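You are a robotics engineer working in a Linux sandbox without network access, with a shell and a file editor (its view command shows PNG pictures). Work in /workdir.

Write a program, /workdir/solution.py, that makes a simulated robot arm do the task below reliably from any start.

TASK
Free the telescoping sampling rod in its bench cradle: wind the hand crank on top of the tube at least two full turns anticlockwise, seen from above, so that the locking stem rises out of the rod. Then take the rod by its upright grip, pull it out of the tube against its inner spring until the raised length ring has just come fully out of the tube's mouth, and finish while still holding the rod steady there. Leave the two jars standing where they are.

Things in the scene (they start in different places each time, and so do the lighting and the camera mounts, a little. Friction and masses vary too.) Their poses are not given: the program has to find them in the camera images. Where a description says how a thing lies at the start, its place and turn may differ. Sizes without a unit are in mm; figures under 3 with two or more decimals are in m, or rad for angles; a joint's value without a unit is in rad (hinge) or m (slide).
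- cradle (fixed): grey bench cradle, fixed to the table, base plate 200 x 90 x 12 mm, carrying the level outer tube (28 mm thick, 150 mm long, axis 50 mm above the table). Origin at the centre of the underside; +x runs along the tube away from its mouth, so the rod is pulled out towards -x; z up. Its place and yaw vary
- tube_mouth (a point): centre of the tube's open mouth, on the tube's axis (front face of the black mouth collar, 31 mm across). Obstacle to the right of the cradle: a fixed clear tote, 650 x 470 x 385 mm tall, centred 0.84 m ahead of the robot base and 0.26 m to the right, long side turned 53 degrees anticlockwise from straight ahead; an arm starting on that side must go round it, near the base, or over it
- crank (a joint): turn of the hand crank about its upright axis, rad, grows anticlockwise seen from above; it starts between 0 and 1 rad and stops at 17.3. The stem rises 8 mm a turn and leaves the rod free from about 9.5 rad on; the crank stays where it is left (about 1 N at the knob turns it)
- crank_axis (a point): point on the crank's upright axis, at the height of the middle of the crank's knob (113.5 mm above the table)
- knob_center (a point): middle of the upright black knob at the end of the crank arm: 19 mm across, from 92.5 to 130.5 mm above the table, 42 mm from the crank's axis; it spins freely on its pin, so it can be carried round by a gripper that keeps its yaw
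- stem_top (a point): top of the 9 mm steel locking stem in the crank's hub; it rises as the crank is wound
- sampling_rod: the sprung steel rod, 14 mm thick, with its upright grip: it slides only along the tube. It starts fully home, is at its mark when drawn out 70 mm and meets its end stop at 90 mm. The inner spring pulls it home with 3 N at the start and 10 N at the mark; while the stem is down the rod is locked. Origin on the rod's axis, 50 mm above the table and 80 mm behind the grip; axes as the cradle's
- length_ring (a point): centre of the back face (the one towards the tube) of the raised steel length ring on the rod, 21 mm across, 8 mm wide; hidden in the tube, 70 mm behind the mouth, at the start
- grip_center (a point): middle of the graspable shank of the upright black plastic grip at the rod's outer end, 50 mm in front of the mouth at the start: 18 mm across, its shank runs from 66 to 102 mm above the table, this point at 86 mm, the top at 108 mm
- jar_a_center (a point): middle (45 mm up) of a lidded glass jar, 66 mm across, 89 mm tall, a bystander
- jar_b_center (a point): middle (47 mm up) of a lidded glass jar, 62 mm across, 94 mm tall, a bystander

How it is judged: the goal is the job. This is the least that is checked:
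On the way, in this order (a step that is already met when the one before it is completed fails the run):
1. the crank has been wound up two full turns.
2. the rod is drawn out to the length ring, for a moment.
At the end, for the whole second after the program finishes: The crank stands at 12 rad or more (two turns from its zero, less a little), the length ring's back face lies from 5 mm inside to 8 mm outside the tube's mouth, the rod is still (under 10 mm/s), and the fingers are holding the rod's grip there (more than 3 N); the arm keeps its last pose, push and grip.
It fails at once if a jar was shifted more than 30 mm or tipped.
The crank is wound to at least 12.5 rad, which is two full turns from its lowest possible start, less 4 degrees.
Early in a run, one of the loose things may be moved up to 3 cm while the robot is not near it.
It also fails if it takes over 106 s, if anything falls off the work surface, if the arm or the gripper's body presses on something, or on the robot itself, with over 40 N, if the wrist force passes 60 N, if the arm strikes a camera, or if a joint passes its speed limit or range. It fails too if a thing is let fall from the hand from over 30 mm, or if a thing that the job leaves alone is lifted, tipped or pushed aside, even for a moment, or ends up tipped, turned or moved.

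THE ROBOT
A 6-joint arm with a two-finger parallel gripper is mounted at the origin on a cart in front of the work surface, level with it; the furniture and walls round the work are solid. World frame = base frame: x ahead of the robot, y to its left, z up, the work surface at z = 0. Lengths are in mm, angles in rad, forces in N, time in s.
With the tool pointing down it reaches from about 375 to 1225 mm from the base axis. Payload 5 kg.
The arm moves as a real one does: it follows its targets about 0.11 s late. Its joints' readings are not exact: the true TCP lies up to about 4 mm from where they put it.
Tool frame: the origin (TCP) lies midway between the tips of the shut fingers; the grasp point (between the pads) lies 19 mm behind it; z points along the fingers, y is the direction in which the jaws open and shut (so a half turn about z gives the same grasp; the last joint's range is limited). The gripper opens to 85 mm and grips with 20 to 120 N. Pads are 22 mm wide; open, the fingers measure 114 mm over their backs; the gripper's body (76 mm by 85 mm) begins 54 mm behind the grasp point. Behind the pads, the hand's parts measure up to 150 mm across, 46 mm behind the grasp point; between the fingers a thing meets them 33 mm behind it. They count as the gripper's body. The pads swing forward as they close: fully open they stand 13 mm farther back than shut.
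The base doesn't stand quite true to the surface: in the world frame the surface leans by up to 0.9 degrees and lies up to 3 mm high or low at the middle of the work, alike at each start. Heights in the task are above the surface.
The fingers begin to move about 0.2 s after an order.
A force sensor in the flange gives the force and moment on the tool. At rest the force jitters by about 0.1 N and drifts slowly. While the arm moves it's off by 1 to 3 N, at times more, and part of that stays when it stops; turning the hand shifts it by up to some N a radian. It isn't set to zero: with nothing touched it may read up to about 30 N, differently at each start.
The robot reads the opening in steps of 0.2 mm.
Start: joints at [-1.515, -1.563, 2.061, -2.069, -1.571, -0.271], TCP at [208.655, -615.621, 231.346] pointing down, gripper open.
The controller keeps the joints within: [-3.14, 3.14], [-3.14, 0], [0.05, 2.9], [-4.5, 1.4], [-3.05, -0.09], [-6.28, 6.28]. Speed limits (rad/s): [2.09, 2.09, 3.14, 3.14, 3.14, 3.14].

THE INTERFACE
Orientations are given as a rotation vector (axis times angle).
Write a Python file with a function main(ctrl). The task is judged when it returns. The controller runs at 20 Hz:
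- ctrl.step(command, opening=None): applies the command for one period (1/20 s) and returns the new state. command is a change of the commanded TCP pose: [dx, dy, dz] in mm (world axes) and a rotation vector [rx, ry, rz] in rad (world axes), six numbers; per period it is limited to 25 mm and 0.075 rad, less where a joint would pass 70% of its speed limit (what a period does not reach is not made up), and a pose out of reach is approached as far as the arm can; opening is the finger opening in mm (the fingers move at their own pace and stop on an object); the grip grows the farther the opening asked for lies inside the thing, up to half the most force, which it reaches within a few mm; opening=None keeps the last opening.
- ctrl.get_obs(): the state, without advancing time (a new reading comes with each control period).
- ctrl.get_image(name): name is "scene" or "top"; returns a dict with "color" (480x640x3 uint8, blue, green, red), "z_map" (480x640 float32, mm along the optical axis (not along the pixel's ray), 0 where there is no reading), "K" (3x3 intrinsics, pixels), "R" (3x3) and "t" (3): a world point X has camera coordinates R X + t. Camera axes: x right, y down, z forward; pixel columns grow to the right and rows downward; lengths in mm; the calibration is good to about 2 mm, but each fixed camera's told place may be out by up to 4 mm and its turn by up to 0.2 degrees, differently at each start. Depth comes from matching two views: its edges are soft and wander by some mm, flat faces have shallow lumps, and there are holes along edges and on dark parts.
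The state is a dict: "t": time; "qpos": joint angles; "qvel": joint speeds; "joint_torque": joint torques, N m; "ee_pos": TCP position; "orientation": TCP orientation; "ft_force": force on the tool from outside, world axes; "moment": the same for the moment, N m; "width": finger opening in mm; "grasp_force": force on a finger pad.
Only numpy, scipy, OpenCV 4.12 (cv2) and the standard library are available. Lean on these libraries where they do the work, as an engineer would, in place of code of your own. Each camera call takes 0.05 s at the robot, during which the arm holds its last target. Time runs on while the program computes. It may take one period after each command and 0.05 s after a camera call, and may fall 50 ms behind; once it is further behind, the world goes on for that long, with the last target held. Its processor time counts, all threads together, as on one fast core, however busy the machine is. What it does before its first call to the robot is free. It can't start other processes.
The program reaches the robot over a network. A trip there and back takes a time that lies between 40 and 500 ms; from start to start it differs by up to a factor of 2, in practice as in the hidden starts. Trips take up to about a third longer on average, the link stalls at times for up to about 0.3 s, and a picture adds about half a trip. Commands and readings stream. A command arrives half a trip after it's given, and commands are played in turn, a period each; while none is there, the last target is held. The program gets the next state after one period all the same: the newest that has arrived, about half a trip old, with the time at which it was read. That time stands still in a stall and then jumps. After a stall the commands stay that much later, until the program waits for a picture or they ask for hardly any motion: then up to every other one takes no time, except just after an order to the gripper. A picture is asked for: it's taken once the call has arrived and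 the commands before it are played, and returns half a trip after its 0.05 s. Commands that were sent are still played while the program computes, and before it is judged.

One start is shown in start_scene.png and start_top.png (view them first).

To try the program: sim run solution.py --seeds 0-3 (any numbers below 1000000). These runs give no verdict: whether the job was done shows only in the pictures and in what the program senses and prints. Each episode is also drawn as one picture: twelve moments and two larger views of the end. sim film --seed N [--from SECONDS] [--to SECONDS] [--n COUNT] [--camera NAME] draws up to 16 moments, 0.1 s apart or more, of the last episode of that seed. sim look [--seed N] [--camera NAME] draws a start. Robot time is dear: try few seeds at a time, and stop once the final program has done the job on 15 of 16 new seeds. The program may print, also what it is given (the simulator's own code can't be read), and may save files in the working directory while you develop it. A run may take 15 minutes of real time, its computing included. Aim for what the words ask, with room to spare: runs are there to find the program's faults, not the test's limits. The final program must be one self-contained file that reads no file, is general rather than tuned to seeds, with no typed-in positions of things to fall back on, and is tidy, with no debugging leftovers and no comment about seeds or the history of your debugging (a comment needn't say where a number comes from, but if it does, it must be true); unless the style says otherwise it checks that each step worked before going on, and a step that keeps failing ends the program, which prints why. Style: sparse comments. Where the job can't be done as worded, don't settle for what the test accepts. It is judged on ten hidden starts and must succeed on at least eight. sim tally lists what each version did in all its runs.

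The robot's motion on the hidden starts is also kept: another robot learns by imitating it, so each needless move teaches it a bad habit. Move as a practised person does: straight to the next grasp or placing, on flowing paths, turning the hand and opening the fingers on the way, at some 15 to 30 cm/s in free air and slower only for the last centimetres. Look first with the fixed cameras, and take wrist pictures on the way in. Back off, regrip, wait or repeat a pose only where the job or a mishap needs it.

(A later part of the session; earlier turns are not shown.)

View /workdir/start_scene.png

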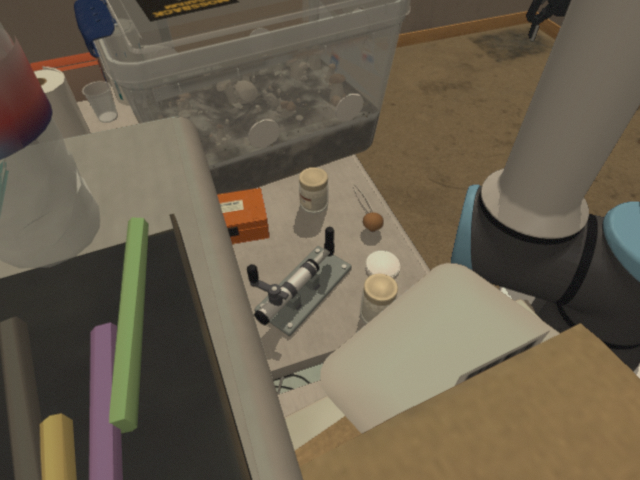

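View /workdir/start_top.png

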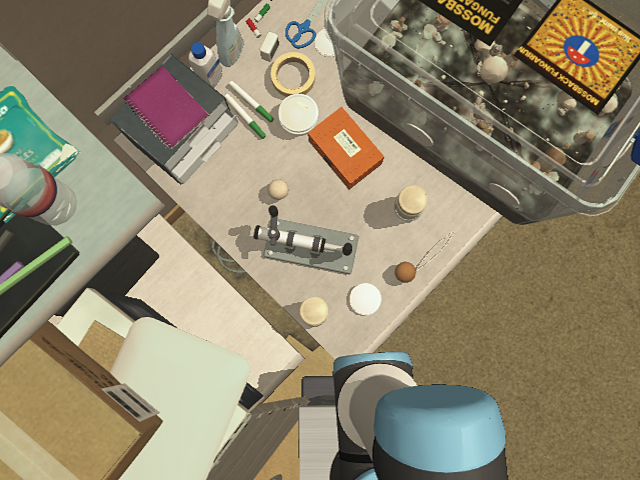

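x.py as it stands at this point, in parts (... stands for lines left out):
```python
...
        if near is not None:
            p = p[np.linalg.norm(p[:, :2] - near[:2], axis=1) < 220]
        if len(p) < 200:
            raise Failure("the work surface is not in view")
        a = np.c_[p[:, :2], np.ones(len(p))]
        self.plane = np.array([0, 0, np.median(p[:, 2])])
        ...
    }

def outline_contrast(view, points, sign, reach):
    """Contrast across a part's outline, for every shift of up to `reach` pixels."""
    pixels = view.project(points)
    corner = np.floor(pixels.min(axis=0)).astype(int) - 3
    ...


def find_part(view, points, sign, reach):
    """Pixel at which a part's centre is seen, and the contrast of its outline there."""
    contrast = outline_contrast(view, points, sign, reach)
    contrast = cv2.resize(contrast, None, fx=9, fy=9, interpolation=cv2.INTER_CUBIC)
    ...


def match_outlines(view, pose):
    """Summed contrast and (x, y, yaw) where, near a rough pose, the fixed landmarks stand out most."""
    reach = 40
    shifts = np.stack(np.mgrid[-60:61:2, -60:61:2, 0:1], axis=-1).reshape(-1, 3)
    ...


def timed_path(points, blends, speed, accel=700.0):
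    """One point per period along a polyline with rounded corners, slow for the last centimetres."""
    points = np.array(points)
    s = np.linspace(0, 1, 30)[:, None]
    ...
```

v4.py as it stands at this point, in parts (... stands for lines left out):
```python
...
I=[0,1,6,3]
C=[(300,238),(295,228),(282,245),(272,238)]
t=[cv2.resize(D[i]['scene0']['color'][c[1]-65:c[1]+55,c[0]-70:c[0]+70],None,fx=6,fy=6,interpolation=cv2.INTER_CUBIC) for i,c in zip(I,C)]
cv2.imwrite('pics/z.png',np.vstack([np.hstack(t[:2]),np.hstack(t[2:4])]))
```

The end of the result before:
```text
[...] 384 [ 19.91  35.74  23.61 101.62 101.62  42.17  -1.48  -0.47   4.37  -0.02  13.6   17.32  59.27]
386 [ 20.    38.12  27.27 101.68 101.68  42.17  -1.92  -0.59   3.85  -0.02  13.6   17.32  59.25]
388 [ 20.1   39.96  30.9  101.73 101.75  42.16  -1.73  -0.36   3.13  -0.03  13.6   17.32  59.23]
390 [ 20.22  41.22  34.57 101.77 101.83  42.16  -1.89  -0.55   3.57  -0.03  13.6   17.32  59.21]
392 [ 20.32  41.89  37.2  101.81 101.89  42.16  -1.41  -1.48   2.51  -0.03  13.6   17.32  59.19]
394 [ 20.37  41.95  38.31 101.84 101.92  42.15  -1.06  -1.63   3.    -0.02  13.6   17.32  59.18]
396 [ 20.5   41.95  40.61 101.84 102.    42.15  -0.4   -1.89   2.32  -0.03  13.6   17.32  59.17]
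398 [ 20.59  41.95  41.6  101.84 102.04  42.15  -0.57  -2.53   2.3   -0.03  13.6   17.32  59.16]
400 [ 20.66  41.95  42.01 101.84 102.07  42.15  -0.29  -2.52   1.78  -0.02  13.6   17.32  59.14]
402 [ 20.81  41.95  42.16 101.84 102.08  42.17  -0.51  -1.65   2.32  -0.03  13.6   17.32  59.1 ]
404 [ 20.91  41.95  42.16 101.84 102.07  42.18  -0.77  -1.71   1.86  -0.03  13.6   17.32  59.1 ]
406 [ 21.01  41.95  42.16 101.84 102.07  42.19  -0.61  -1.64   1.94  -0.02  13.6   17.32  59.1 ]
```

View /workdir/pics/mid.png

View /workdir/pics/film_9_1.png

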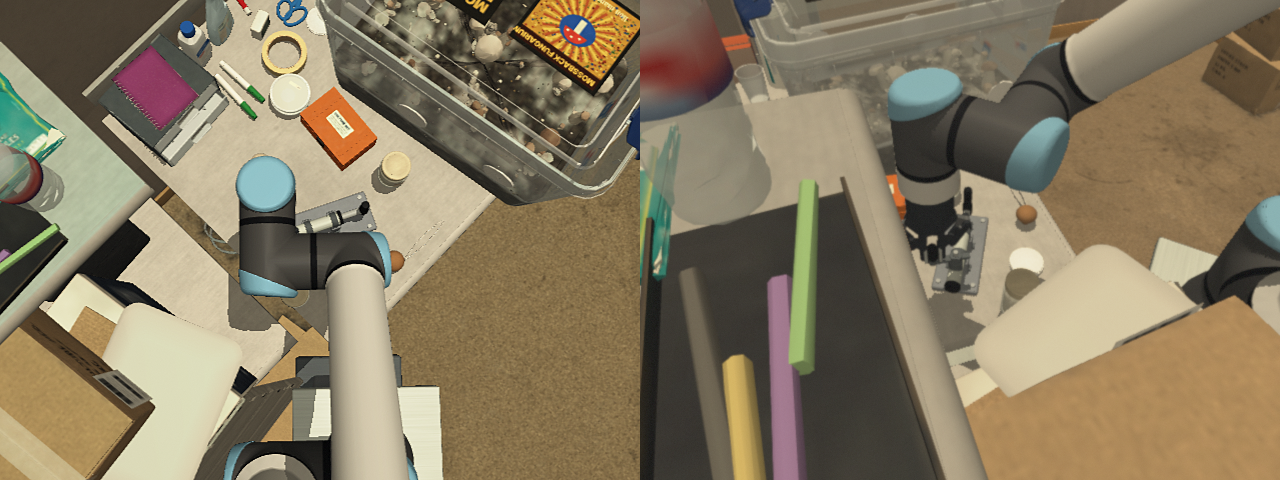

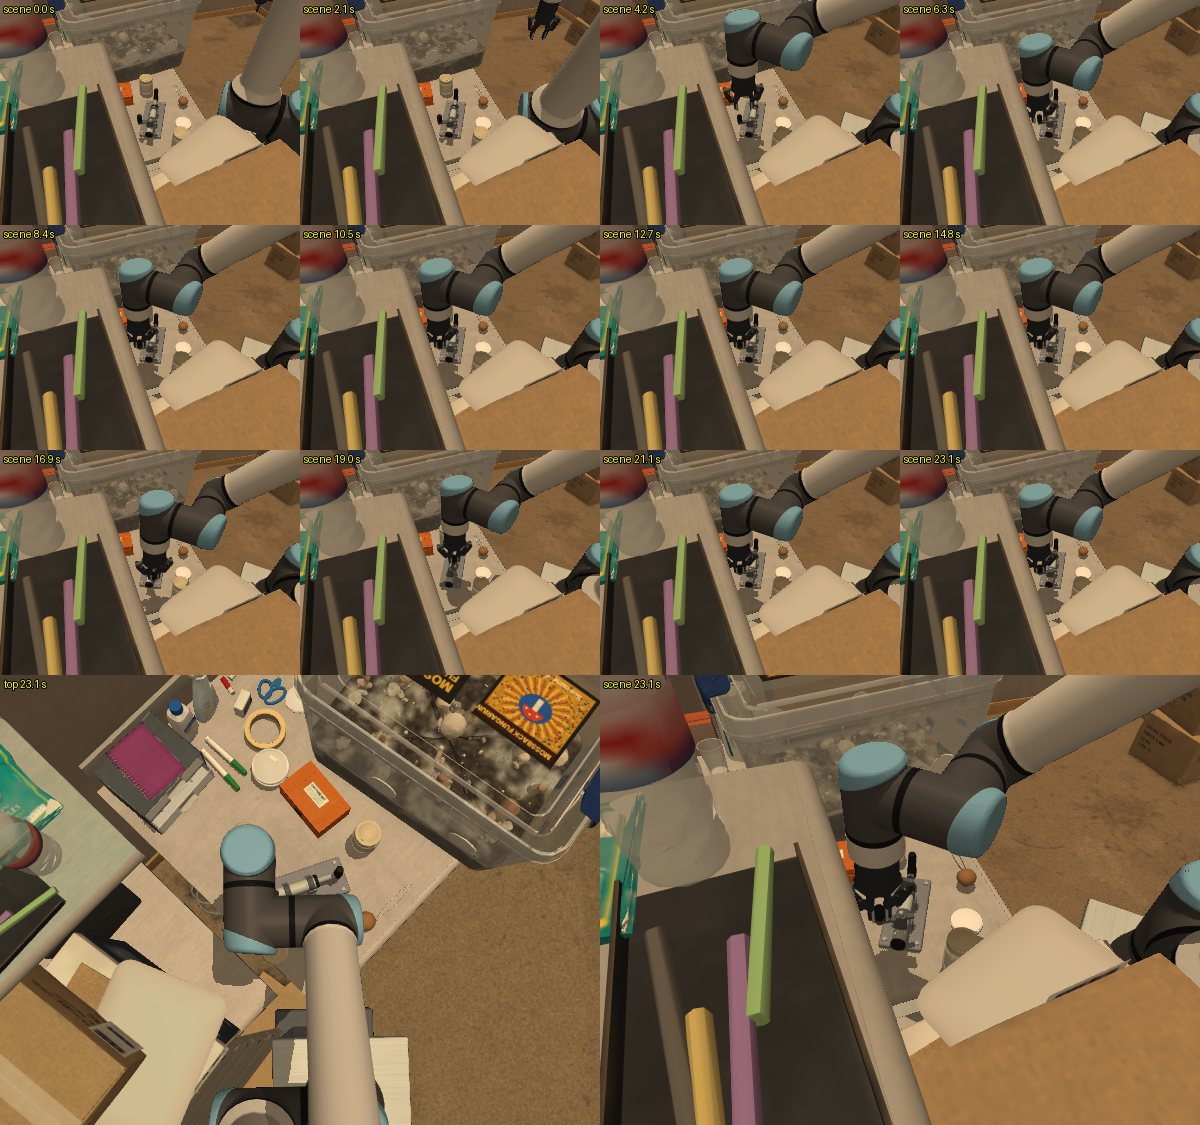

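```bash
cd /workdir; cat > solution.py <<'E'
"""Wind the cradle's crank two turns, then draw the sampling rod out to its length ring and hold it.

Lengths are in mm, angles in rad, forces in N. "Local" means the cradle's frame.
"""
import cv2
import numpy as np
from scipy import interpolate, ndimage, optimize
from scipy.spatial.transform import Rotation

cv2.setNumThreads(1)

DT = 0.05
LAG = 0.11
UP = np.array([0.0, 0.0, 1.0])
STIFFNESS = 18.0  # N/mm between the reported TCP and a thing held
FORCE_LIMIT = 35.0
ATTEMPTS = 3

CRANK_X, CRANK_RADIUS = 80.0, 42.0
GRIP_X, GRIP_RADIUS = -80.0, 9.0
MARK = 70.0
JAR_RADIUS, LID_RADIUS = 33.0, 31.0
TOTE_CENTRE, TOTE_LENGTH, TOTE_WIDTH, TOTE_YAW = np.array([840.0, -260.0, 0.0]), 650.0, 470.0, np.radians(53)
PAD_WIDTH, FINGER_THICKNESS = 22.0, 14.5

WINDING = 4 * np.pi + 0.4
WINDING_RATE = 2.6
DRAW = MARK + 2.0
KNOB_GRASP_Z, GRIP_GRASP_Z, HOVER_Z = 106.0, 78.0, 155.0
WIDE, NARROW, SHUT = 48.0, 33.0, 10.0


class Failure(Exception):
    """The job cannot go on."""


class Mishap(Exception):
    """A step went wrong and may be tried again."""


def heading(angle):
    return np.array([np.cos(angle), np.sin(angle), 0.0])


def ease(share):
    share = np.clip(share, 0, 1)
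    return share ** 2 * (3 - 2 * share)


def frame(pose, plane):
    """Origin and axes of a cradle standing at (x, y, yaw) on the plane z = ax + by + c."""
    up = np.array([-plane[0], -plane[1], 1.0])
    up /= np.linalg.norm(up)
    side = np.cross(up, heading(pose[2]))
    side /= np.linalg.norm(side)
    origin = np.array([pose[0], pose[1], plane @ [pose[0], pose[1], 1]])
    return origin, np.c_[np.cross(side, up), side, up]


def place(points, pose, plane):
    origin, axes = frame(pose, plane)
    return origin + np.asarray(points) @ axes.T


def knob_at(crank, height):
    return np.array([CRANK_X, 0, height]) + CRANK_RADIUS * heading(crank - np.pi / 2)


# Vision

class View:
    """One picture, with the work surface as that camera sees it."""

    def __init__(self, image):
        self.K, self.R, self.t = image["K"], image["R"], image["t"]
        self.darkness = -np.log(image["color"].max(axis=2).astype(np.float32) + 25)
        v, u = np.nonzero(image["z_map"])
        rays = np.c_[u, v, np.ones(len(u))] @ np.linalg.inv(self.K).T
        points = (rays * image["z_map"][v, u, None] - self.t) @ self.R
        self.points = points[(points[:, 0] > 0) & (np.hypot(points[:, 0], points[:, 1]) < 1000)]
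        self.plane = None

    def fit_surface(self, near=None):
        p = self.points[np.abs(self.points[:, 2]) < 25][::5]
        if near is not None:
            p = p[np.linalg.norm(p[:, :2] - near[:2], axis=1) < 220]
        if len(p) < 200:
            raise Mishap("the work surface is not in view")
        a = np.c_[p[:, :2], np.ones(len(p))]
        self.plane = np.array([0, 0, np.median(p[:, 2])])
        for tolerance in (10, 6, 4, 3, 3):
            keep = np.abs(a @ self.plane - p[:, 2]) < tolerance
            self.plane = np.linalg.lstsq(a[keep], p[keep, 2], rcond=None)[0]

    def project(self, points):
        p = (points @ self.R.T + self.t) @ self.K.T
        return p[..., :2] / p[..., 2:]


def cylinder(a, b, radius):
    """Rim points of a cylinder whose axis is square to the local y axis."""
    a, b = np.array(a, float), np.array(b, float)
    across = np.cross(b - a, [0, 1, 0]) / np.linalg.norm(b - a)
    turn = np.linspace(0, 2 * np.pi, 20, endpoint=False)[:, None]
    ring = radius * (np.cos(turn) * across + np.sin(turn) * [0, 1, 0])
    return np.r_[a + ring, b + ring]


def landmarks(crank):
    """Convex parts of the cradle, each with +1 if it is dark and -1 if it is bright."""
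    stem_top = 97 + 8 * crank / (2 * np.pi)
    return {
        "grip": (cylinder([GRIP_X, 0, 41], [GRIP_X, 0, 105], 9.5), 1),
        "collar": (cylinder([-30, 0, 50], [-24, 0, 50], 15.5), 1),
        "cap": (cylinder([116, 0, 50], [122, 0, 50], 15.5), 1),
        "stem": (cylinder([CRANK_X, 0, stem_top - 1], [CRANK_X, 0, stem_top], 4.5), -1),
        "knob": (cylinder(knob_at(crank, 95), knob_at(crank, 128), 9.5), 1),
    }


def outline_contrast(view, points, sign, reach):
    """Contrast across a part's outline, for every shift of up to `reach` pixels."""
    pixels = view.project(points)
    corner = np.floor(pixels.min(axis=0)).astype(int) - 3
    size = np.ceil(pixels.max(axis=0)).astype(int) + 4 - corner
    fine = np.zeros(size[::-1] * 8, np.uint8)
    cv2.fillConvexPoly(fine, cv2.convexHull(np.int32(np.round((pixels - corner) * 8 + 3.5))), 1)
    disc = cv2.getStructuringElement(cv2.MORPH_ELLIPSE, (25, 25))
    inner, outer = fine - cv2.erode(fine, disc), cv2.dilate(fine, disc) - fine
    kernel = np.float32(inner / inner.sum() - outer / outer.sum())
    kernel = sign * 64 * cv2.resize(kernel, tuple(size), interpolation=cv2.INTER_AREA)
    patch = cv2.getRectSubPix(view.darkness, tuple(size + 2 * reach), tuple(corner + (size - 1) / 2))
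    return cv2.matchTemplate(patch, kernel, cv2.TM_CCORR)


def find_part(view, points, sign, reach):
    """Pixel at which a part's centre is seen, and the contrast of its outline there."""
    contrast = outline_contrast(view, points, sign, reach)
    contrast = cv2.resize(contrast, None, fx=9, fy=9, interpolation=cv2.INTER_CUBIC)
    _, best, _, at = cv2.minMaxLoc(contrast)
    return view.project(points.mean(axis=0)) + (np.array(at) - 4) / 9 - reach, best


def match_relief(view):
    """The likeliest rough (x, y, yaw) of the cradle, from its height profile."""
    cell, half, off_table = 6.0, 24, -60
    heights = view.points[:, 2] - view.points[:, :2] @ view.plane[:2] - view.plane[2]
    low = (heights > -15) & (heights < 150)
    corner = view.points[low, :2].min(axis=0)
    cells = tuple(np.int32((view.points[low, :2] - corner) / cell).T)
    relief = np.full(np.max(cells, axis=1) + 1, off_table, np.float32)
    np.maximum.at(relief, cells, np.float32(heights[low].clip(max=60)))
    gap, nearest = ndimage.distance_transform_edt(relief == off_table, return_indices=True)
    relief = ndimage.gaussian_filter(np.where(gap < 3, relief[tuple(nearest)], relief), 0.7)
    u, v = np.mgrid[-half:half + 1, -half:half + 1] * cell
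    found = []
    for yaw in np.radians(np.arange(0, 360, 10)):
        x, y = u * np.cos(yaw) + v * np.sin(yaw), v * np.cos(yaw) - u * np.sin(yaw)
        crank_sweep = (x > 55) & (y < -8)
        mask = np.float32((abs(x - 10) < 125) & (abs(y) < 42) & ~crank_sweep)
        tube, rod, plate = (abs(x - 45) < 77) & (abs(y) < 16), (abs(x + 60) < 30) & (abs(y) < 10), abs(x) < 100
        model = mask * ndimage.gaussian_filter(np.float32(np.select([tube | rod, plate], [60, 12])), 0.8)
        cost = (cv2.matchTemplate(relief ** 2, mask, cv2.TM_CCORR)
                - 2 * cv2.matchTemplate(relief, model, cv2.TM_CCORR) + (model ** 2).sum())
        error, _, (col, row), _ = cv2.minMaxLoc(cost / mask.sum())
        found.append((error, *(corner + (np.array([row, col]) + half + 0.5) * cell), yaw))
    return np.array(sorted(found))[:5, 1:]


def match_outlines(view, pose, crank):
    """Summed contrast and (x, y, yaw) where, near a rough pose, the fixed landmarks stand out most."""
    reach = 40
    shifts = np.stack(np.mgrid[-60:61:2, -60:61:2, 0:1], axis=-1).reshape(-1, 3)
    yaws = pose[2] + np.arange(-0.2, 0.21, 0.025)
    total = np.zeros((len(yaws), len(shifts)), np.float32)
    for name in ("grip", "collar", "cap", "stem"):
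        part, sign = landmarks(crank)[name]
        points = place(part, pose, view.plane)
        middle = points.mean(axis=0)
        turned = np.array([place(part.mean(axis=0), [*pose[:2], yaw], view.plane) for yaw in yaws])
        at = view.project(turned)[:, None] + view.project(middle + shifts) - 2 * view.project(middle) + reach
        total += cv2.remap(outline_contrast(view, points, sign, reach), np.float32(at), None, cv2.INTER_LINEAR)
    i, j = np.unravel_index(total.argmax(), total.shape)
    return total[i, j], (*(pose[:2] + shifts[j, :2]), yaws[i])


def locate_cradle(view, crank):
    """The cradle's (x, y, yaw, crank angle), given the crank angle to within 0.6 rad."""
    view.fit_surface()
    _, pose = max(match_outlines(view, rough, crank) for rough in match_relief(view))
    view.fit_surface(pose)
    crank = max(crank + np.linspace(-0.6, 0.6, 13),
                key=lambda a: outline_contrast(view, place(landmarks(a)["knob"][0], pose, view.plane), 1, 1).max())
    seen, contrast = zip(*(find_part(view, place(part, pose, view.plane), sign, 3)
                           for part, sign in landmarks(crank).values()))

    def misfit(p):
        centres = [part.mean(axis=0) for part, _ in landmarks(p[3]).values()]
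        return (view.project(place(centres, p, view.plane)) - seen).ravel()

    fit = optimize.least_squares(misfit, [*pose, crank], loss="soft_l1", f_scale=0.5,
                                 x_scale=[1, 1, 0.01, 0.02], xtol=1e-4)
    if np.median(contrast) < 0.35 or np.abs(fit.fun).max() > 1.5:
        raise Mishap("the cradle is not clearly seen")
    return fit.x


def relocate(view, pose):
    """The pose shifted to where this view sees the rod's grip, or None if the grip is hidden."""
    view.fit_surface(pose)
    part, sign = landmarks(0)["grip"]
    pixel, contrast = find_part(view, place(part, pose, view.plane), sign, 9)
    if contrast < 0.2:
        return None
    fit = optimize.least_squares(
        lambda xy: view.project(place(part.mean(axis=0), [*xy, pose[2]], view.plane)) - pixel, pose[:2])
    return np.r_[fit.x, pose[2:]]


def find_jars(view, origin, axes):
    """Local (x, y) of the jar lids in full view."""
    reach = 350
    p = (view.points - origin) @ axes
    p = p[(p[:, 2] > 78) & (p[:, 2] < 104) & (np.abs(p[:, :2]).max(axis=1) < reach)]
    lids = np.zeros((2 * reach, 2 * reach), np.uint8)
    lids[tuple(np.int32(p[:, :2] + reach).T)] = 1
    lids = cv2.morphologyEx(lids, cv2.MORPH_CLOSE, np.ones((7, 7)))
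    lids = cv2.morphologyEx(lids, cv2.MORPH_OPEN, cv2.getStructuringElement(cv2.MORPH_ELLIPSE, (31, 31)))
    _, _, stats, centres = cv2.connectedComponentsWithStats(lids)
    return [centre[::-1] + 0.5 - reach for (_, _, w, h, area), centre in zip(stats[1:], centres[1:])
            if area > 1600 and max(w, h) < 85]


class Cradle:
    """What is known of the cradle and of the jars round it."""

    def __init__(self):
        self.crank, self.crank_goal = 0.5, None
        self.correction = np.zeros(3)  # local shift from where it is seen to where it is felt
        self.origin = self.axes = self.top_frame = None
        self.jars = []

    def survey(self, ctrl):
        top, scene = View(ctrl.get_image("top")), View(ctrl.get_image("scene"))
        pose = locate_cradle(top, self.crank)
        self.crank = pose[3]
        if self.crank_goal is None:
            self.crank_goal = self.crank + WINDING
        self.top_frame = frame(pose, top.plane)
        self.jars = find_jars(top, *self.top_frame)
        plane = top.plane
        second = relocate(scene, pose)
        if second is not None:
            self.merge_jars(find_jars(scene, *frame(second, scene.plane)))
            pose, plane = (pose + second) / 2, (plane + scene.plane) / 2
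        self.origin, self.axes = frame(pose, plane)

    def merge_jars(self, seen):
        """Average sightings that agree; a jar seen somewhat apart has been moved."""
        for jar in seen:
            gaps = [np.linalg.norm(jar - known) for known in self.jars]
            if min(gaps, default=np.inf) < 50:
                known = self.jars.pop(np.argmin(gaps))
                jar = (jar + known) / 2 if min(gaps) < 6 else jar
            self.jars.append(jar)

    def world(self, point):
        return self.origin + self.axes @ (point + self.correction)

    def local(self, point):
        return (point - self.origin) @ self.axes - self.correction

    def hand(self, jaws, lean=0.0):
        """Orientation of a hand pointing down, jaws along the local heading `jaws`, leaning about them."""
        y = heading(jaws)
        return (Rotation.from_matrix(self.axes @ np.c_[np.cross(y, -UP), y, -UP])
                * Rotation.from_rotvec([0, lean, 0]))


# Motion

def timed_path(points, blends, speed, accel=700.0):
    """One point per period along a polyline with rounded corners, slow for the last centimetres."""
    points = np.array(points)
    u = np.linspace(0, 1, 30)[:, None]
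    line = [points[:1]]
    for before, corner, after, blend in zip(points, points[1:], points[2:], blends):
        a, b = (corner + (p - corner) * min(0.49, blend / np.linalg.norm(p - corner)) for p in (before, after))
        line.append((1 - u) ** 2 * a + 2 * u * (1 - u) * corner + u ** 2 * b)
    line = np.vstack(line + [points[-1:]])
    along = np.r_[0, np.cumsum(np.linalg.norm(np.diff(line, axis=0), axis=1))]
    s, ds = np.linspace(0, along[-1], int(along[-1]) + 3, retstep=True)
    line = interpolate.make_interp_spline(along, line, k=1)(s)
    bend = np.linalg.norm(np.gradient(np.gradient(line, ds, axis=0), ds, axis=0), axis=1)
    bend = ndimage.uniform_filter1d(bend, 7) + 1e-6
    v2 = np.minimum(np.minimum(speed, 30 + 3 * (s[-1] - s)) ** 2, accel / bend)
    v2[[0, -1]] = 0
    ramp = 2 * accel * s
    v2 = np.minimum.accumulate(v2 - ramp) + ramp
    v2 = np.minimum.accumulate((v2 + ramp)[::-1])[::-1] - ramp
    v = np.sqrt(v2.clip(0))
    t = np.r_[0, np.cumsum(2 * ds / (v[1:] + v[:-1]))]
    return interpolate.make_interp_spline(t, line, k=1)(np.linspace(0, t[-1], int(t[-1] / DT) + 2)[1:])


class Arm:
    def __init__(self, ctrl):
        self.ctrl = ctrl
        self.state = ctrl.get_obs()
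        self.target = np.array(self.state["ee_pos"], float)
        self.turn = Rotation.from_rotvec(self.state["orientation"])
        self.zero = np.array(self.state["ft_force"])

    @property
    def force(self):
        return self.state["ft_force"] - self.zero

    @property
    def relaxed(self):
        """Where the TCP would stand with no force on the thing it holds."""
        return self.state["ee_pos"] + self.force / STIFFNESS

    @property
    def holding(self):
        return self.state["grasp_force"] > 20 and 14 < self.state["width"] < 23

    def step(self, target=None, turn=None, opening=None):
        target = self.target if target is None else target
        turn = self.turn if turn is None else turn
        self.state = self.ctrl.step(np.r_[target - self.target, (turn * self.turn.inv()).as_rotvec()], opening)
        self.target, self.turn = np.array(target), turn

    def check_force(self, doing):
        if np.linalg.norm(self.force) > FORCE_LIMIT:
            raise Mishap(f"met {np.linalg.norm(self.force):.0f} N while {doing}")

    def travel(self, corners, blends, turn, opening, speed=280.0, guarded=True):
        start = self.turn
        swing = (turn * start.inv()).as_rotvec()
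        path = timed_path([self.target, *corners], blends, speed)
        turning = max(0.75 * len(path), np.linalg.norm(swing) / 0.04)
        for i in range(max(len(path), int(np.ceil(turning)))):
            self.step(path[min(i, len(path) - 1)], Rotation.from_rotvec(swing * ease((i + 1) / turning)) * start, opening)
            if guarded:
                self.check_force("travelling")

    def grasp(self, opened, what):
        for _ in range(50):
            self.step(opening=SHUT)
            if self.state["width"] > opened - 2:
                self.zero = np.array(self.state["ft_force"])
            if self.holding:
                return
            if self.state["width"] < SHUT + 2:
                break
        raise Mishap(f"the fingers missed the {what}")

    def release(self):
        for _ in range(4):
            self.step(opening=NARROW)


def jaws_near(angle, present):
    """Of the jaw headings that give the same grasp, the one nearest the present one."""
    return present + (angle - present + np.pi / 2) % np.pi - np.pi / 2


def jaw_heading(arm, cradle):
    x, y, _ = arm.turn.as_matrix()[:, 1] @ cradle.axes
    return np.arctan2(y, x)


def tote_corner():
    """The tote's corner nearest the robot, and the outward normal of its side facing the cradle."""
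    normal = heading(TOTE_YAW + np.pi / 2)
    return TOTE_CENTRE - TOTE_LENGTH / 2 * heading(TOTE_YAW) + TOTE_WIDTH / 2 * normal, normal


def gateway():
    """Waypoint between the robot's base and the tote."""
    corner, _ = tote_corner()
    return corner * (1 - 160 / np.linalg.norm(corner)) + UP * (HOVER_Z + 40)


def fly_to(arm, cradle, grasp, turn, opening):
    """Go from the tote's side of the cell down onto a local grasp point."""
    corners, blends = [cradle.world([*grasp[:2], HOVER_Z]), cradle.world(grasp)], [20]
    if arm.target[1] < gateway()[1] - 20:
        corners, blends = [gateway(), *corners], [200, *blends]
    arm.travel(corners, blends, turn, opening)


def back_off(arm, cradle):
    """Let go, and clear the cameras' view of the cradle."""
    if np.linalg.norm(arm.target - gateway()) < 20 or arm.target[1] < gateway()[1]:
        return
    here = cradle.local(arm.state["ee_pos"])
    if arm.holding or here[2] > HOVER_Z - 10:
        arm.step(arm.relaxed)
    arm.release()
    for _ in range(6):
        arm.step()
    above = cradle.world([*here[:2], max(HOVER_Z, here[2] + 10)])
    arm.travel([above, gateway()], [15], arm.turn, NARROW, guarded=False)


# The job

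def jar_gaps(jars, jaws, draws):
    """Least gap between a jar and the rod's grip or the fingers on it, at each draw."""
    gaps = np.full(len(draws), np.inf)
    half_span = np.where(draws > 0, GRIP_RADIUS, NARROW / 2) + FINGER_THICKNESS
    for jar in jars:
        offset = np.c_[jar[0] - GRIP_X + draws, np.full(len(draws), jar[1])]
        along = np.abs(offset @ heading(jaws)[:2]) - half_span
        across = np.abs(offset @ heading(jaws + np.pi / 2)[:2]) - PAD_WIDTH / 2
        fingers = np.hypot(along.clip(0), across.clip(0)) - LID_RADIUS
        gaps = np.minimum.reduce([gaps, fingers, np.linalg.norm(offset, axis=1) - GRIP_RADIUS - JAR_RADIUS])
    return gaps


def plan_draw(cradle):
    """Jaw heading for the rod's grip, square to the rod unless a jar is close, and how far the rod is free to come."""
    draws = np.linspace(0, DRAW, 145)

    def merit(jaws):
        gaps = jar_gaps(cradle.jars, jaws, draws)
        return gaps.clip(max=12).min() + gaps.clip(max=12).mean() - abs(jaws - np.pi / 2)

    jaws = max(np.radians(np.arange(0, 181, 10)), key=merit)
    touching = draws[jar_gaps(cradle.jars, jaws, draws) < 0.5]
    return jaws, touching.min(initial=DRAW)


def lean_from_tote(cradle, jaws):
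    """Lean about the jaws that keeps the wrist clear of the tote when the rod is out."""
    corner, normal = tote_corner()
    shortfall = 85 - (cradle.world([GRIP_X - DRAW, 0, GRIP_GRASP_Z]) - corner) @ normal
    away = -cradle.hand(jaws).as_matrix()[:, 0] @ normal
    return np.copysign(np.clip(shortfall / (200 * abs(away) + 1), 0, 0.25), away)


class CrankFilter:
    """Kalman filter for the crank's axis (local x, y) and the knob's offset across the pads."""

    def __init__(self):
        self.x = np.array([CRANK_X, 0.0, 0.0])
        self.cov = np.eye(3) * 4.0 ** 2

    @property
    def axis(self):
        return np.array([self.x[0], self.x[1], KNOB_GRASP_Z])

    def offset(self, jaws):
        return self.x[2] * heading(jaws + np.pi / 2)

    def angle(self, tcp, jaws, near):
        x, y, _ = tcp + self.offset(jaws) - self.axis
        return near + (np.arctan2(x, -y) - near + np.pi) % (2 * np.pi) - np.pi

    def update(self, tcp, jaws):
        spoke = (tcp + self.offset(jaws) - self.axis)[:2]
        radius = np.linalg.norm(spoke)
        slope = np.r_[-spoke, spoke @ heading(jaws + np.pi / 2)[:2]] / radius
        self.cov += np.eye(3) * 0.03 ** 2
        gain = self.cov @ slope / (slope @ self.cov @ slope + 0.3 ** 2)
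        self.x += gain * (CRANK_RADIUS - radius)
        self.cov -= np.outer(gain, slope @ self.cov)


def wind_crank(arm, cradle):
    # The jaws shut along the knob's circle, where the crank gives way to any error of position.
    first_jaws = jaws_near(cradle.crank, jaw_heading(arm, cradle))
    last_jaws = jaws_near(plan_draw(cradle)[0], first_jaws)
    knob = knob_at(cradle.crank, KNOB_GRASP_Z)
    fly_to(arm, cradle, knob, cradle.hand(first_jaws), WIDE)
    arm.grasp(WIDE, "knob")

    model = CrankFilter()
    start = angle = cradle.crank
    tcp, jaws, rate = knob, first_jaws, 0.0
    while angle < cradle.crank_goal - 0.01:
        felt, felt_jaws = cradle.local(arm.relaxed), jaws_felt(arm, cradle)
        model.update(felt, felt_jaws)
        cradle.crank = model.angle(felt, felt_jaws, cradle.crank)
        angle = model.angle(tcp, jaws, angle)
        # Slow until the first part of the arc has shown where the axis is.
        rate = min(WINDING_RATE, rate + 4 * DT, 0.45 + 5 * (cradle.crank - start) ** 2,
                   np.sqrt(10 * max(cradle.crank_goal - angle, 0)))
        angle += rate * DT
        jaws = first_jaws + (last_jaws - first_jaws) * ease((angle - start - 1) / max(cradle.crank_goal - start - 1, 3))
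        tcp = model.axis + CRANK_RADIUS * heading(angle - np.pi / 2) - model.offset(jaws)
        lead = LAG * rate * CRANK_RADIUS * heading(angle)
        arm.step(cradle.world(tcp + lead), cradle.hand(jaws))
        arm.check_force("winding")
        if not arm.holding:
            raise Mishap("the knob slipped from the fingers")
    arm.step(cradle.world(tcp))
    arm.release()
    cradle.merge_jars(find_jars(View(arm.ctrl.get_image("top")), *cradle.top_frame))
    arm.step()
    cradle.crank = model.angle(cradle.local(arm.state["ee_pos"]), jaws, cradle.crank)
    cradle.correction[:2] += model.x[:2] - [CRANK_X, 0]
    if not wound(cradle):
        raise Mishap("the crank fell short of two turns")


def jaws_felt(arm, cradle):
    x, y, _ = Rotation.from_rotvec(arm.state["orientation"]).as_matrix()[:, 1] @ cradle.axes
    return np.arctan2(y, x)


def wound(cradle):
    return cradle.crank > cradle.crank_goal - 0.3


def slide_rod(arm, cradle, distance):
    """Move the hand along the rod, giving way across it."""
    out = -cradle.axes[:, 0]
    start = arm.target @ out
    for point in timed_path([[0, 0, 0], [distance, 0, 0]], [], speed=90.0, accel=300.0):
        yielding = 0.15 * (arm.relaxed - arm.target)
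        target = arm.target + yielding
        arm.step(target + (start + point[0] - target @ out) * out)
        yield


def draw_rod(arm, cradle):
    jaws, free = plan_draw(cradle)
    if free < 10:
        raise Failure("a jar stands against the rod's grip")
    jaws = jaws_near(jaws, jaw_heading(arm, cradle))
    turn = cradle.hand(jaws, lean_from_tote(cradle, jaws))
    grip = np.array([GRIP_X, 0, GRIP_GRASP_Z])
    here = cradle.local(arm.target)
    if here[2] < HOVER_Z:
        corners = [[*here[:2], HOVER_Z], [GRIP_X, 0, HOVER_Z - 15], grip]
        arm.travel([cradle.world(c) for c in corners], [18, 20], turn, NARROW)
    else:
        fly_to(arm, cradle, grip, turn, NARROW)
    arm.grasp(NARROW, "rod's grip")

    out = -cradle.axes[:, 0]
    home = arm.target @ out
    give = 1.0  # of the arm and the pads under the spring's pull
    try:
        for _ in slide_rod(arm, cradle, free + give):
            arm.check_force("drawing the rod")
        for _ in range(30):
            arm.step()
            if abs((arm.target - arm.state["ee_pos"]) @ out) < 1 and np.abs(arm.state["qvel"]).max() < 0.01:
                break
        pull = -arm.force @ out
        expected = 3 + 7 * free / MARK
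        if not arm.holding or not 0.5 * expected < pull < 2 * expected:
            raise Mishap(f"the rod pulls with {pull:.1f} N, not about {expected:.0f} N")
    except Mishap:
        for _ in slide_rod(arm, cradle, home - arm.target @ out):
            pass
        raise
    drawn = arm.relaxed @ out - home
    if free < MARK:
        raise Failure(f"a jar stands in the rod's way; holding the rod short of it, {drawn:.0f} of {MARK:.0f} mm out")
    if not MARK - 1 < drawn < MARK + 5:
        raise Failure(f"the rod is held {drawn:.1f} mm out, not at its mark")
    print(f"Done: crank at {cradle.crank:.1f} rad, rod held {drawn:.1f} mm out against {pull:.1f} N.")


def main(ctrl):
    arm, cradle = Arm(ctrl), Cradle()
    for attempt in range(ATTEMPTS):
        try:
            if attempt:
                back_off(arm, cradle)
            cradle.survey(ctrl)
            if not wound(cradle):
                wind_crank(arm, cradle)
            draw_rod(arm, cradle)
            return
        except Mishap as mishap:
            print(f"Attempt {attempt + 1}: {mishap}.")
        except Failure as failure:
            print(f"Stopped: {failure}.")
            return
    print(f"Stopped: {ATTEMPTS} attempts failed.")
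E
cat > dbg.py <<'E'

_main=main
def main(ctrl):
    import time,pickle
    L=[];I=[];st=Arm.step;keep={}
    def step(self,*a,**k):
        st(self,*a,**k);s=self.state;keep['arm']=self
        L.append(np.r_[s['t'],self.target,s['ee_pos'],self.force,s['moment'],s['width'],s['grasp_force']])
    Arm.step=step
    sv=Cradle.survey
    def survey(self,c):
        sv(self,c);keep['c']=self
        print('origin',self.origin.round(1),'yaw %.2f crank %.2f'%(np.arctan2(self.axes[1,0],self.axes[0,0]),self.crank),'jars',np.round(self.jars).tolist(),'plan',np.round(plan_draw(self),2))
        INJECT(self)
    Cradle.survey=survey
    ci=CrankFilter.__init__
    def init(self): ci(self);keep['m']=self
    CrankFilter.__init__=init
    _main(ctrl)
    c=keep['c'];arm=keep['arm'];j=plan_draw(c)
    print('corr',c.correction.round(1),'pad off %.1f'%keep['m'].x[2],'jars',np.round(c.jars).tolist(),'plan',np.round(j,2),'lean %.2f'%lean_from_tote(c,j[0]),'t',arm.state['t'])
    for i in range(20):arm.step()
    print('after 1 s',(arm.force@c.axes).round(1),arm.state['width'],arm.state['grasp_force'])
    ims={n:ctrl.get_image(n) for n in('top','scene')}
    pickle.dump(dict(L=np.array(L),o=c.origin,A=c.axes,corr=c.correction,ims=ims,top=c.top_frame),open('/workdir/logs/%d_%d.pkl'%tuple(c.origin[:2].round()),'wb'))
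def INJECT(c):pass
E
cat > show.py <<'E'
import pickle,sys,numpy as np
np.set_printoptions(precision=1,suppress=True,linewidth=170,threshold=100000)
d=pickle.load(open(sys.argv[1],'rb'));L=d['L'];o=d['o'];A=d['A']
for i,l in enumerate(L):
  if i>=int(sys.argv[2]) and i%int(sys.argv[3])==0:
    p=(l[4:7]-o)@A-d['corr'];f=l[7:10]@A;r=p[:2]-[80,0]
    print(i,'%.2f'%l[0],(l[1:4]-o)@A-d['corr'],p,f,'Fr %.1f'%(f[:2]@r/np.linalg.norm(r)),l[13:])
E
mkdir -p logs; cat solution.py dbg.py > x.py; sim run x.py --seeds 1; python3 show.py logs/*.pkl 70 3
```

```text
seed 1: ran (19.41 s, 0.12 s of it while the program computed)
  peaks (forces smoothed over 0.04 s; joint_speed as a share of its limit): {'wrist_N': 19.69, 'joint_speed': 0.39}
  printed:
    origin [507.3  78.2  -4.6] yaw 1.88 crank 0.31 jars [[-171.0, -61.0], [115.0, 122.0]] plan [ 2.27 72.  ]
    Done: crank at 13.3 rad, rod held 71.7 mm out against 10.7 N.
    corr [-5.9 -0.6  0. ] pad off 1.4 jars [[115.0, 122.0], [-171.0, -62.0]] plan [ 2.27 72.  ] lean 0.00 t 16.275
    after 1 s [10.8 -0.2  6.3] 16.428 61.06060022721067
seed 1 drawn, picture: /workdir/pics/film_10_1.png
1 run
72 4.35 [ 98.8 -39.4 122. ] [ 88.2 -30.9 154.8] [2.1 3.5 1. ] Fr -2.9 [48.  0.]
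75 4.50 [ 98.8 -39.4 112.6] [ 97.1 -38.3 142.7] [2.  3.2 1.4] Fr -2.1 [48.  0.]
78 4.64 [ 98.8 -39.4 106.8] [ 98.7 -39.3 127.6] [1.  3.4 0.4] Fr -2.6 [48.  0.]
81 4.80 [ 98.8 -39.4 106. ] [ 98.8 -39.3 115.7] [ 0.   0.1 -0.1] Fr -0.0 [48.  0.]
84 4.96 [ 98.8 -39.4 106. ] [ 98.8 -39.3 108.4] [-0.4  0.2 -0.1] Fr -0.4 [48.  0.]
87 5.11 [ 98.8 -39.4 106. ] [ 98.8 -39.3 106.1] [-0.1 -0.4  0.3] Fr 0.3 [48.  0.]
90 5.24 [ 98.8 -39.4 106. ] [ 98.8 -39.3 106. ] [0.3 0.2 0. ] Fr -0.0 [36.  0.]
93 5.38 [ 98.8 -39.4 106. ] [ 98.7 -39.5 106.2] [0.8 0.8 7.2] Fr -0.3 [17.1 63.5]
96 5.55 [102.8 -38.  106. ] [ 98.7 -39.6 106.2] [-0.   1.6  5.2] Fr -1.5 [17.1 63.1]
99 5.69 [105.4 -36.8 106. ] [ 99.  -39.5 106.3] [-2.6  2.3  4.4] Fr -3.2 [17.1 63.1]
102 5.84 [107.9 -34.4 106. ] [101.5 -38.4 106.2] [-5.2  5.9  6.2] Fr -7.7 [17.1 63.3]
105 6.00 [111.1 -31.1 106. ] [104.  -37.1 106.1] [-7.5 10.   7.5] Fr -12.5 [17.1 63.4]
108 6.15 [114.9 -26.7 106. ] [106.3 -35.4 106.1] [-7.6  8.   7. ] Fr -10.9 [17.1 63.4]
111 6.29 [119.1 -20.1 106. ] [109.1 -32.8 106.2] [-5.3  4.1  4.7] Fr -6.6 [17.1 63.2]
114 6.42 [122.9  -9.7 106. ] [112.3 -29.5 106.2] [-4.6  1.8  4.2] Fr -4.6 [17.1 63.2]
117 6.61 [123.7   5.6 106. ] [117.2 -22.7 106.3] [-6.3  1.7  2.8] Fr -6.2 [17.1 63. ]
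120 6.70 [117.4  22.7 106. ] [119.7 -17.7 106.3] [-8.2  2.5  3.2] Fr -8.5 [17.1 62.9]
123 6.89 [105.4  34.7 106. ] [122.9  -2.1 106.3] [-11.   -1.6  -1.4] Fr -11.0 [17.1 62.5]
126 7.04 [ 89.7  41.3 106. ] [119.9  14.5 106.4] [-10.9  -6.8  -5.1] Fr -12.6 [17.1 62.2]
129 7.21 [ 72.7  41.4 106. ] [109.2  29.8 106.5] [-6.3 -8.7 -6.2] Fr -10.6 [17.1 62. ]
132 7.35 [ 56.9  35.3 106. ] [ 95.8  38.  106.6] [-1.7 -6.9 -1.9] Fr -7.0 [17.1 62.4]
135 7.49 [ 44.6  23.6 106. ] [ 80.4  40.8 106.5] [ 1.9 -5.8  2.3] Fr -5.8 [17.1 62.8]
138 7.65 [ 37.7   8.2 106. ] [ 63.3  37.4 106.5] [ 3.5 -3.5  2.9] Fr -4.6 [17.1 62.9]
141 7.80 [ 37.   -8.7 106. ] [ 49.6  28.  106.4] [ 6.6 -2.2  5. ] Fr -6.4 [17.1 63. ]
144 7.95 [ 42.8 -24.5 106. ] [ 40.7  14.2 106.3] [ 9.2 -2.1  6.5] Fr -9.3 [17.1 63.2]
147 8.08 [ 54.5 -36.8 106. ] [ 37.6  -0.1 106.2] [12.6  2.4  8.4] Fr -12.6 [17.1 63.5]
150 8.26 [ 69.9 -43.9 106. ] [ 41.1 -18.9 106. ] [11.7  8.6 11.3] Fr -14.2 [17.1 63.9]
153 8.41 [ 86.8 -44.6 106. ] [ 50.6 -32.4 106. ] [ 7.5  9.8 11.8] Fr -12.3 [17.1 63.9]
156 8.56 [102.6 -38.8 106. ] [ 64.5 -41.3 106. ] [ 4.  12.3 11.3] Fr -13.0 [17.1 63.9]
159 8.70 [115.1 -27.4 106. ] [ 79.7 -44.2 106. ] [-0.8 13.1 10.6] Fr -13.1 [17.1 63.9]
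162 8.85 [122.2 -12.1 106. ] [ 95.9 -41.1 106. ] [-5.8 12.4 10.2] Fr -13.7 [17.1 63.8]
165 9.01 [122.9   4.9 106. ] [110.2 -31.4 106. ] [-10.3   9.9   5.4] Fr -14.3 [17.1 63.4]
168 9.10 [117.1  20.9 106. ] [116.3 -23.4 106.1] [-12.2   7.3   3.9] Fr -14.2 [17.1 63.2]
171 9.30 [105.7  33.5 106. ] [122.1  -2.3 106.3] [-10.3  -1.5  -1.5] Fr -10.2 [17.1 62.6]
174 9.46 [ 90.4  41.  106. ] [118.7  14.8 106.4] [-5.8 -4.9 -4.2] Fr -7.1 [17.1 62.2]
177 9.61 [ 73.5  42.1 106. ] [109.4  28.5 106.5] [-2.1 -6.4 -3.4] Fr -6.0 [17.1 62.2]
180 9.74 [ 57.4  36.7 106. ] [ 97.3  37.  106.6] [ 0.5 -7.7 -1.7] Fr -6.8 [17.1 62.3]
183 9.86 [ 44.6  25.6 106. ] [ 84.9  40.7 106.6] [ 3.2 -7.2 -0.8] Fr -6.8 [17.1 62.5]
186 10.03 [ 36.9  10.5 106. ] [ 66.5  39.2 106.5] [ 7.  -5.9  1.4] Fr -7.9 [17.1 62.8]
189 10.17 [ 35.6  -6.4 106. ] [ 52.6  32.1 106.4] [10.1 -4.3  3.6] Fr -9.9 [17.1 62.9]
192 10.36 [ 40.8 -22.4 106. ] [ 39.8  15.5 106.3] [12.3 -1.9  5.3] Fr -12.2 [17.1 63.2]
195 10.49 [ 51.8 -35.3 106. ] [ 36.4   1.3 106.2] [13.9  1.3  7. ] Fr -13.8 [17.1 63.4]
198 10.64 [ 66.8 -43.  106. ] [ 38.6 -15.  106.1] [13.2  6.3  8.9] Fr -14.5 [17.1 63.6]
201 10.79 [ 83.7 -44.4 106. ] [ 46.8 -29.2 106. ] [12.4  9.7 11.1] Fr -15.7 [17.1 63.9]
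204 10.96 [ 99.2 -39.5 106. ] [ 61.6 -40.1 105.9] [ 7.7 12.9 14.1] Fr -14.9 [17.1 64.1]
207 11.11 [106.3 -33.7 106. ] [ 77.6 -43.7 105.9] [ 2.4 14.8 13.3] Fr -14.9 [17.1 64.2]
210 11.25 [108.5 -31.  106. ] [ 92.8 -41.3 106. ] [-1.7 12.6 11.8] Fr -12.5 [17.1 64.1]
213 11.40 [106.3 -32.8 106. ] [103.1 -35.9 106.1] [-2.5  7.   7.2] Fr -7.3 [17.1 63.6]
216 11.55 [106.3 -32.8 106. ] [107.4 -32.1 106.3] [0.8 2.2 5. ] Fr -1.1 [17.1 63.2]
219 12.07 [106.3 -32.8 109.4] [106.3 -32.8 106. ] [ 3.4  0.4 -0.8] Fr 1.8 [33.1  0. ]
222 12.27 [106.3 -32.8 127.3] [106.3 -32.8 106. ] [ 3.7  0.3 -1.1] Fr 2.1 [33.1  0. ]
225 12.42 [104.  -32.4 147.4] [106.3 -32.6 109.6] [ 3.9  0.8 -0.9] Fr 1.9 [33.1  0. ]
228 12.57 [ 91.2 -30.1 153.7] [106.3 -32.6 127.2] [ 4.8  0.2 -0.4] Fr 2.8 [33.1  0. ]
231 12.70 [ 63.8 -25.3 151.6] [104.4 -32.7 143.8] [4.8 0.7 1.1] Fr 2.3 [33.1  0. ]
234 12.86 [ 24.3 -18.3 148.4] [ 92.5 -30.6 152.8] [ 5.7  0.3 -0.2] Fr 1.9 [33.1  0. ]
237 12.98 [-16.4 -11.2 145.1] [ 72.4 -27.  152.3] [ 3.7 -0.1  0. ] Fr -1.0 [33.1  0. ]
240 13.18 [-52.1  -4.9 142.2] [ 25.1 -18.7 148.5] [ 6.1 -0.1  0.4] Fr -5.7 [33.1  0. ]
243 13.30 [-72.6  -1.3 137.6] [ -8.7 -12.8 145.8] [ 5.3 -0.6 -0.3] Fr -5.1 [33.1  0. ]
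246 13.47 [-79.9  -0.  122.2] [-40.   -7.2 143.2] [ 3.6  0.8 -0.2] Fr -3.7 [33.1  0. ]
249 13.60 [-80.   -0.  102.8] [-62.8  -3.2 140.6] [ 3.1  0.7 -0.1] Fr -3.1 [33.1  0. ]
252 13.74 [-80.    0.   90.3] [-76.3  -1.  131.9] [ 3.  -0.1  1.1] Fr -3.0 [33.1  0. ]
255 13.93 [-80.    0.   82.3] [-79.9  -0.1 109.2] [ 4.2  0.3 -0.9] Fr -4.2 [33.1  0. ]
258 14.06 [-80.   0.  78.] [-79.9   0.   95.8] [ 4.2  0.2 -0.5] Fr -4.2 [33.1  0. ]
261 14.22 [-80.   0.  78.] [-80.    0.1  85.4] [-0.2  0.4 -0.7] Fr 0.2 [33.1  0. ]
264 14.38 [-80.   0.  78.] [-80.    0.1  79.3] [ 0.3  0.2 -0.4] Fr -0.3 [33.1  0. ]
267 14.53 [-80.   0.  78.] [-80.   0.  78.] [-0.   0.1  0.1] Fr 0.0 [33.1  0. ]
270 14.67 [-80.   0.  78.] [-80.2   0.1  78.1] [-0.2  6.   7.6] Fr 0.2 [16.4 61.1]
273 14.79 [-83.2   0.1  78.2] [-80.2   0.1  78.1] [-0.9  4.7  6.1] Fr 0.9 [16.4 61. ]
276 14.97 [-92.6   0.2  78.3] [-80.2   0.1  78.1] [-0.3  4.5  6. ] Fr 0.3 [16.4 61. ]
279 15.12 [-105.7    0.3   78.3] [-81.5   0.2  78.1] [3.5 2.5 4.9] Fr -3.5 [16.4 60.8]
282 15.28 [-118.7    0.3   78.3] [-88.8   0.3  78.2] [ 5.8 -0.3  1.4] Fr -5.8 [16.4 60.5]
285 15.42 [-131.8    0.2   78.3] [-100.     0.3   78.2] [ 5.2 -1.8  2.4] Fr -5.2 [16.4 60.5]
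288 15.52 [-142.8    0.2   78.3] [-108.6    0.3   78.2] [ 7.2 -1.2  2.1] Fr -7.2 [16.4 60.5]
291 15.72 [-149.9    0.2   78.3] [-126.6    0.3   78.2] [8.7 0.2 4.6] Fr -8.7 [16.4 60.9]
294 15.88 [-153.     0.3   78.4] [-138.5    0.3   78.2] [9.  1.1 6.4] Fr -9.0 [16.4 61.1]
297 16.00 [-153.     0.3   78.4] [-145.8    0.3   78.2] [9.1 0.6 7.2] Fr -9.1 [16.4 61.1]
300 16.17 [-153.     0.3   78.4] [-151.3    0.3   78.2] [10.5 -0.3  6.3] Fr -10.5 [16.4 61.1]
303 16.32 [-153.     0.3   78.4] [-152.4    0.3   78.2] [10.7 -0.6  6.2] Fr -10.7 [16.4 61.1]
306 16.47 [-153.     0.3   78.4] [-152.4    0.3   78.2] [10.6 -0.5  6.1] Fr -10.6 [16.4 61.1]
309 16.58 [-153.     0.3   78.4] [-152.4    0.3   78.2] [10.5 -0.4  6. ] Fr -10.5 [16.4 61.1]
312 16.77 [-153.     0.3   78.4] [-152.4    0.3   78.2] [10.5 -0.4  6. ] Fr -10.5 [16.4 61.1]
315 16.87 [-153.     0.3   78.4] [-152.4    0.3   78.2] [10.5 -0.5  6.1] Fr -10.5 [16.4 61.1]
318 17.07 [-153.     0.3   78.4] [-152.4    0.3   78.2] [10.6 -0.2  5.9] Fr -10.6 [16.4 61.1]
321 17.21 [-153.     0.3   78.4] [-152.4    0.3   78.2] [10.8 -0.3  6.1] Fr -10.8 [16.4 61.1]
```

View /workdir/pics/film_10_1.png

```bash
cd /workdir; cat > ends.py <<'E'
import pickle,glob,os,sys,cv2,numpy as np
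from solution import *
fs=sorted(glob.glob('logs/*.pkl'),key=os.path.getmtime)[-int(sys.argv[1]):];T=[]
for f in fs:
    d=pickle.load(open(f,'rb'));row=[]
    for n in('scene','top'):
        v=View(d['ims'][n]);u=np.int32(v.project(d['o']+d['A']@[-75,0,50]))
        im=cv2.getRectSubPix(d['ims'][n]['color'],(100,80),tuple(map(float,u)))
        im=cv2.resize(im,None,fx=4.5,fy=4.5,interpolation=cv2.INTER_CUBIC);cv2.putText(im,f[5:-4],(5,20),0,.6,(0,0,255),2);row.append(im)
    T.append(np.hstack(row))
if len(T)%2:T.append(T[0]*0)
cv2.imwrite('pics/z.png',np.vstack([np.hstack(T[i:i+2]) for i in range(0,len(T),2)]))
E
python3 ends.py 1
```

View /workdir/pics/z.png

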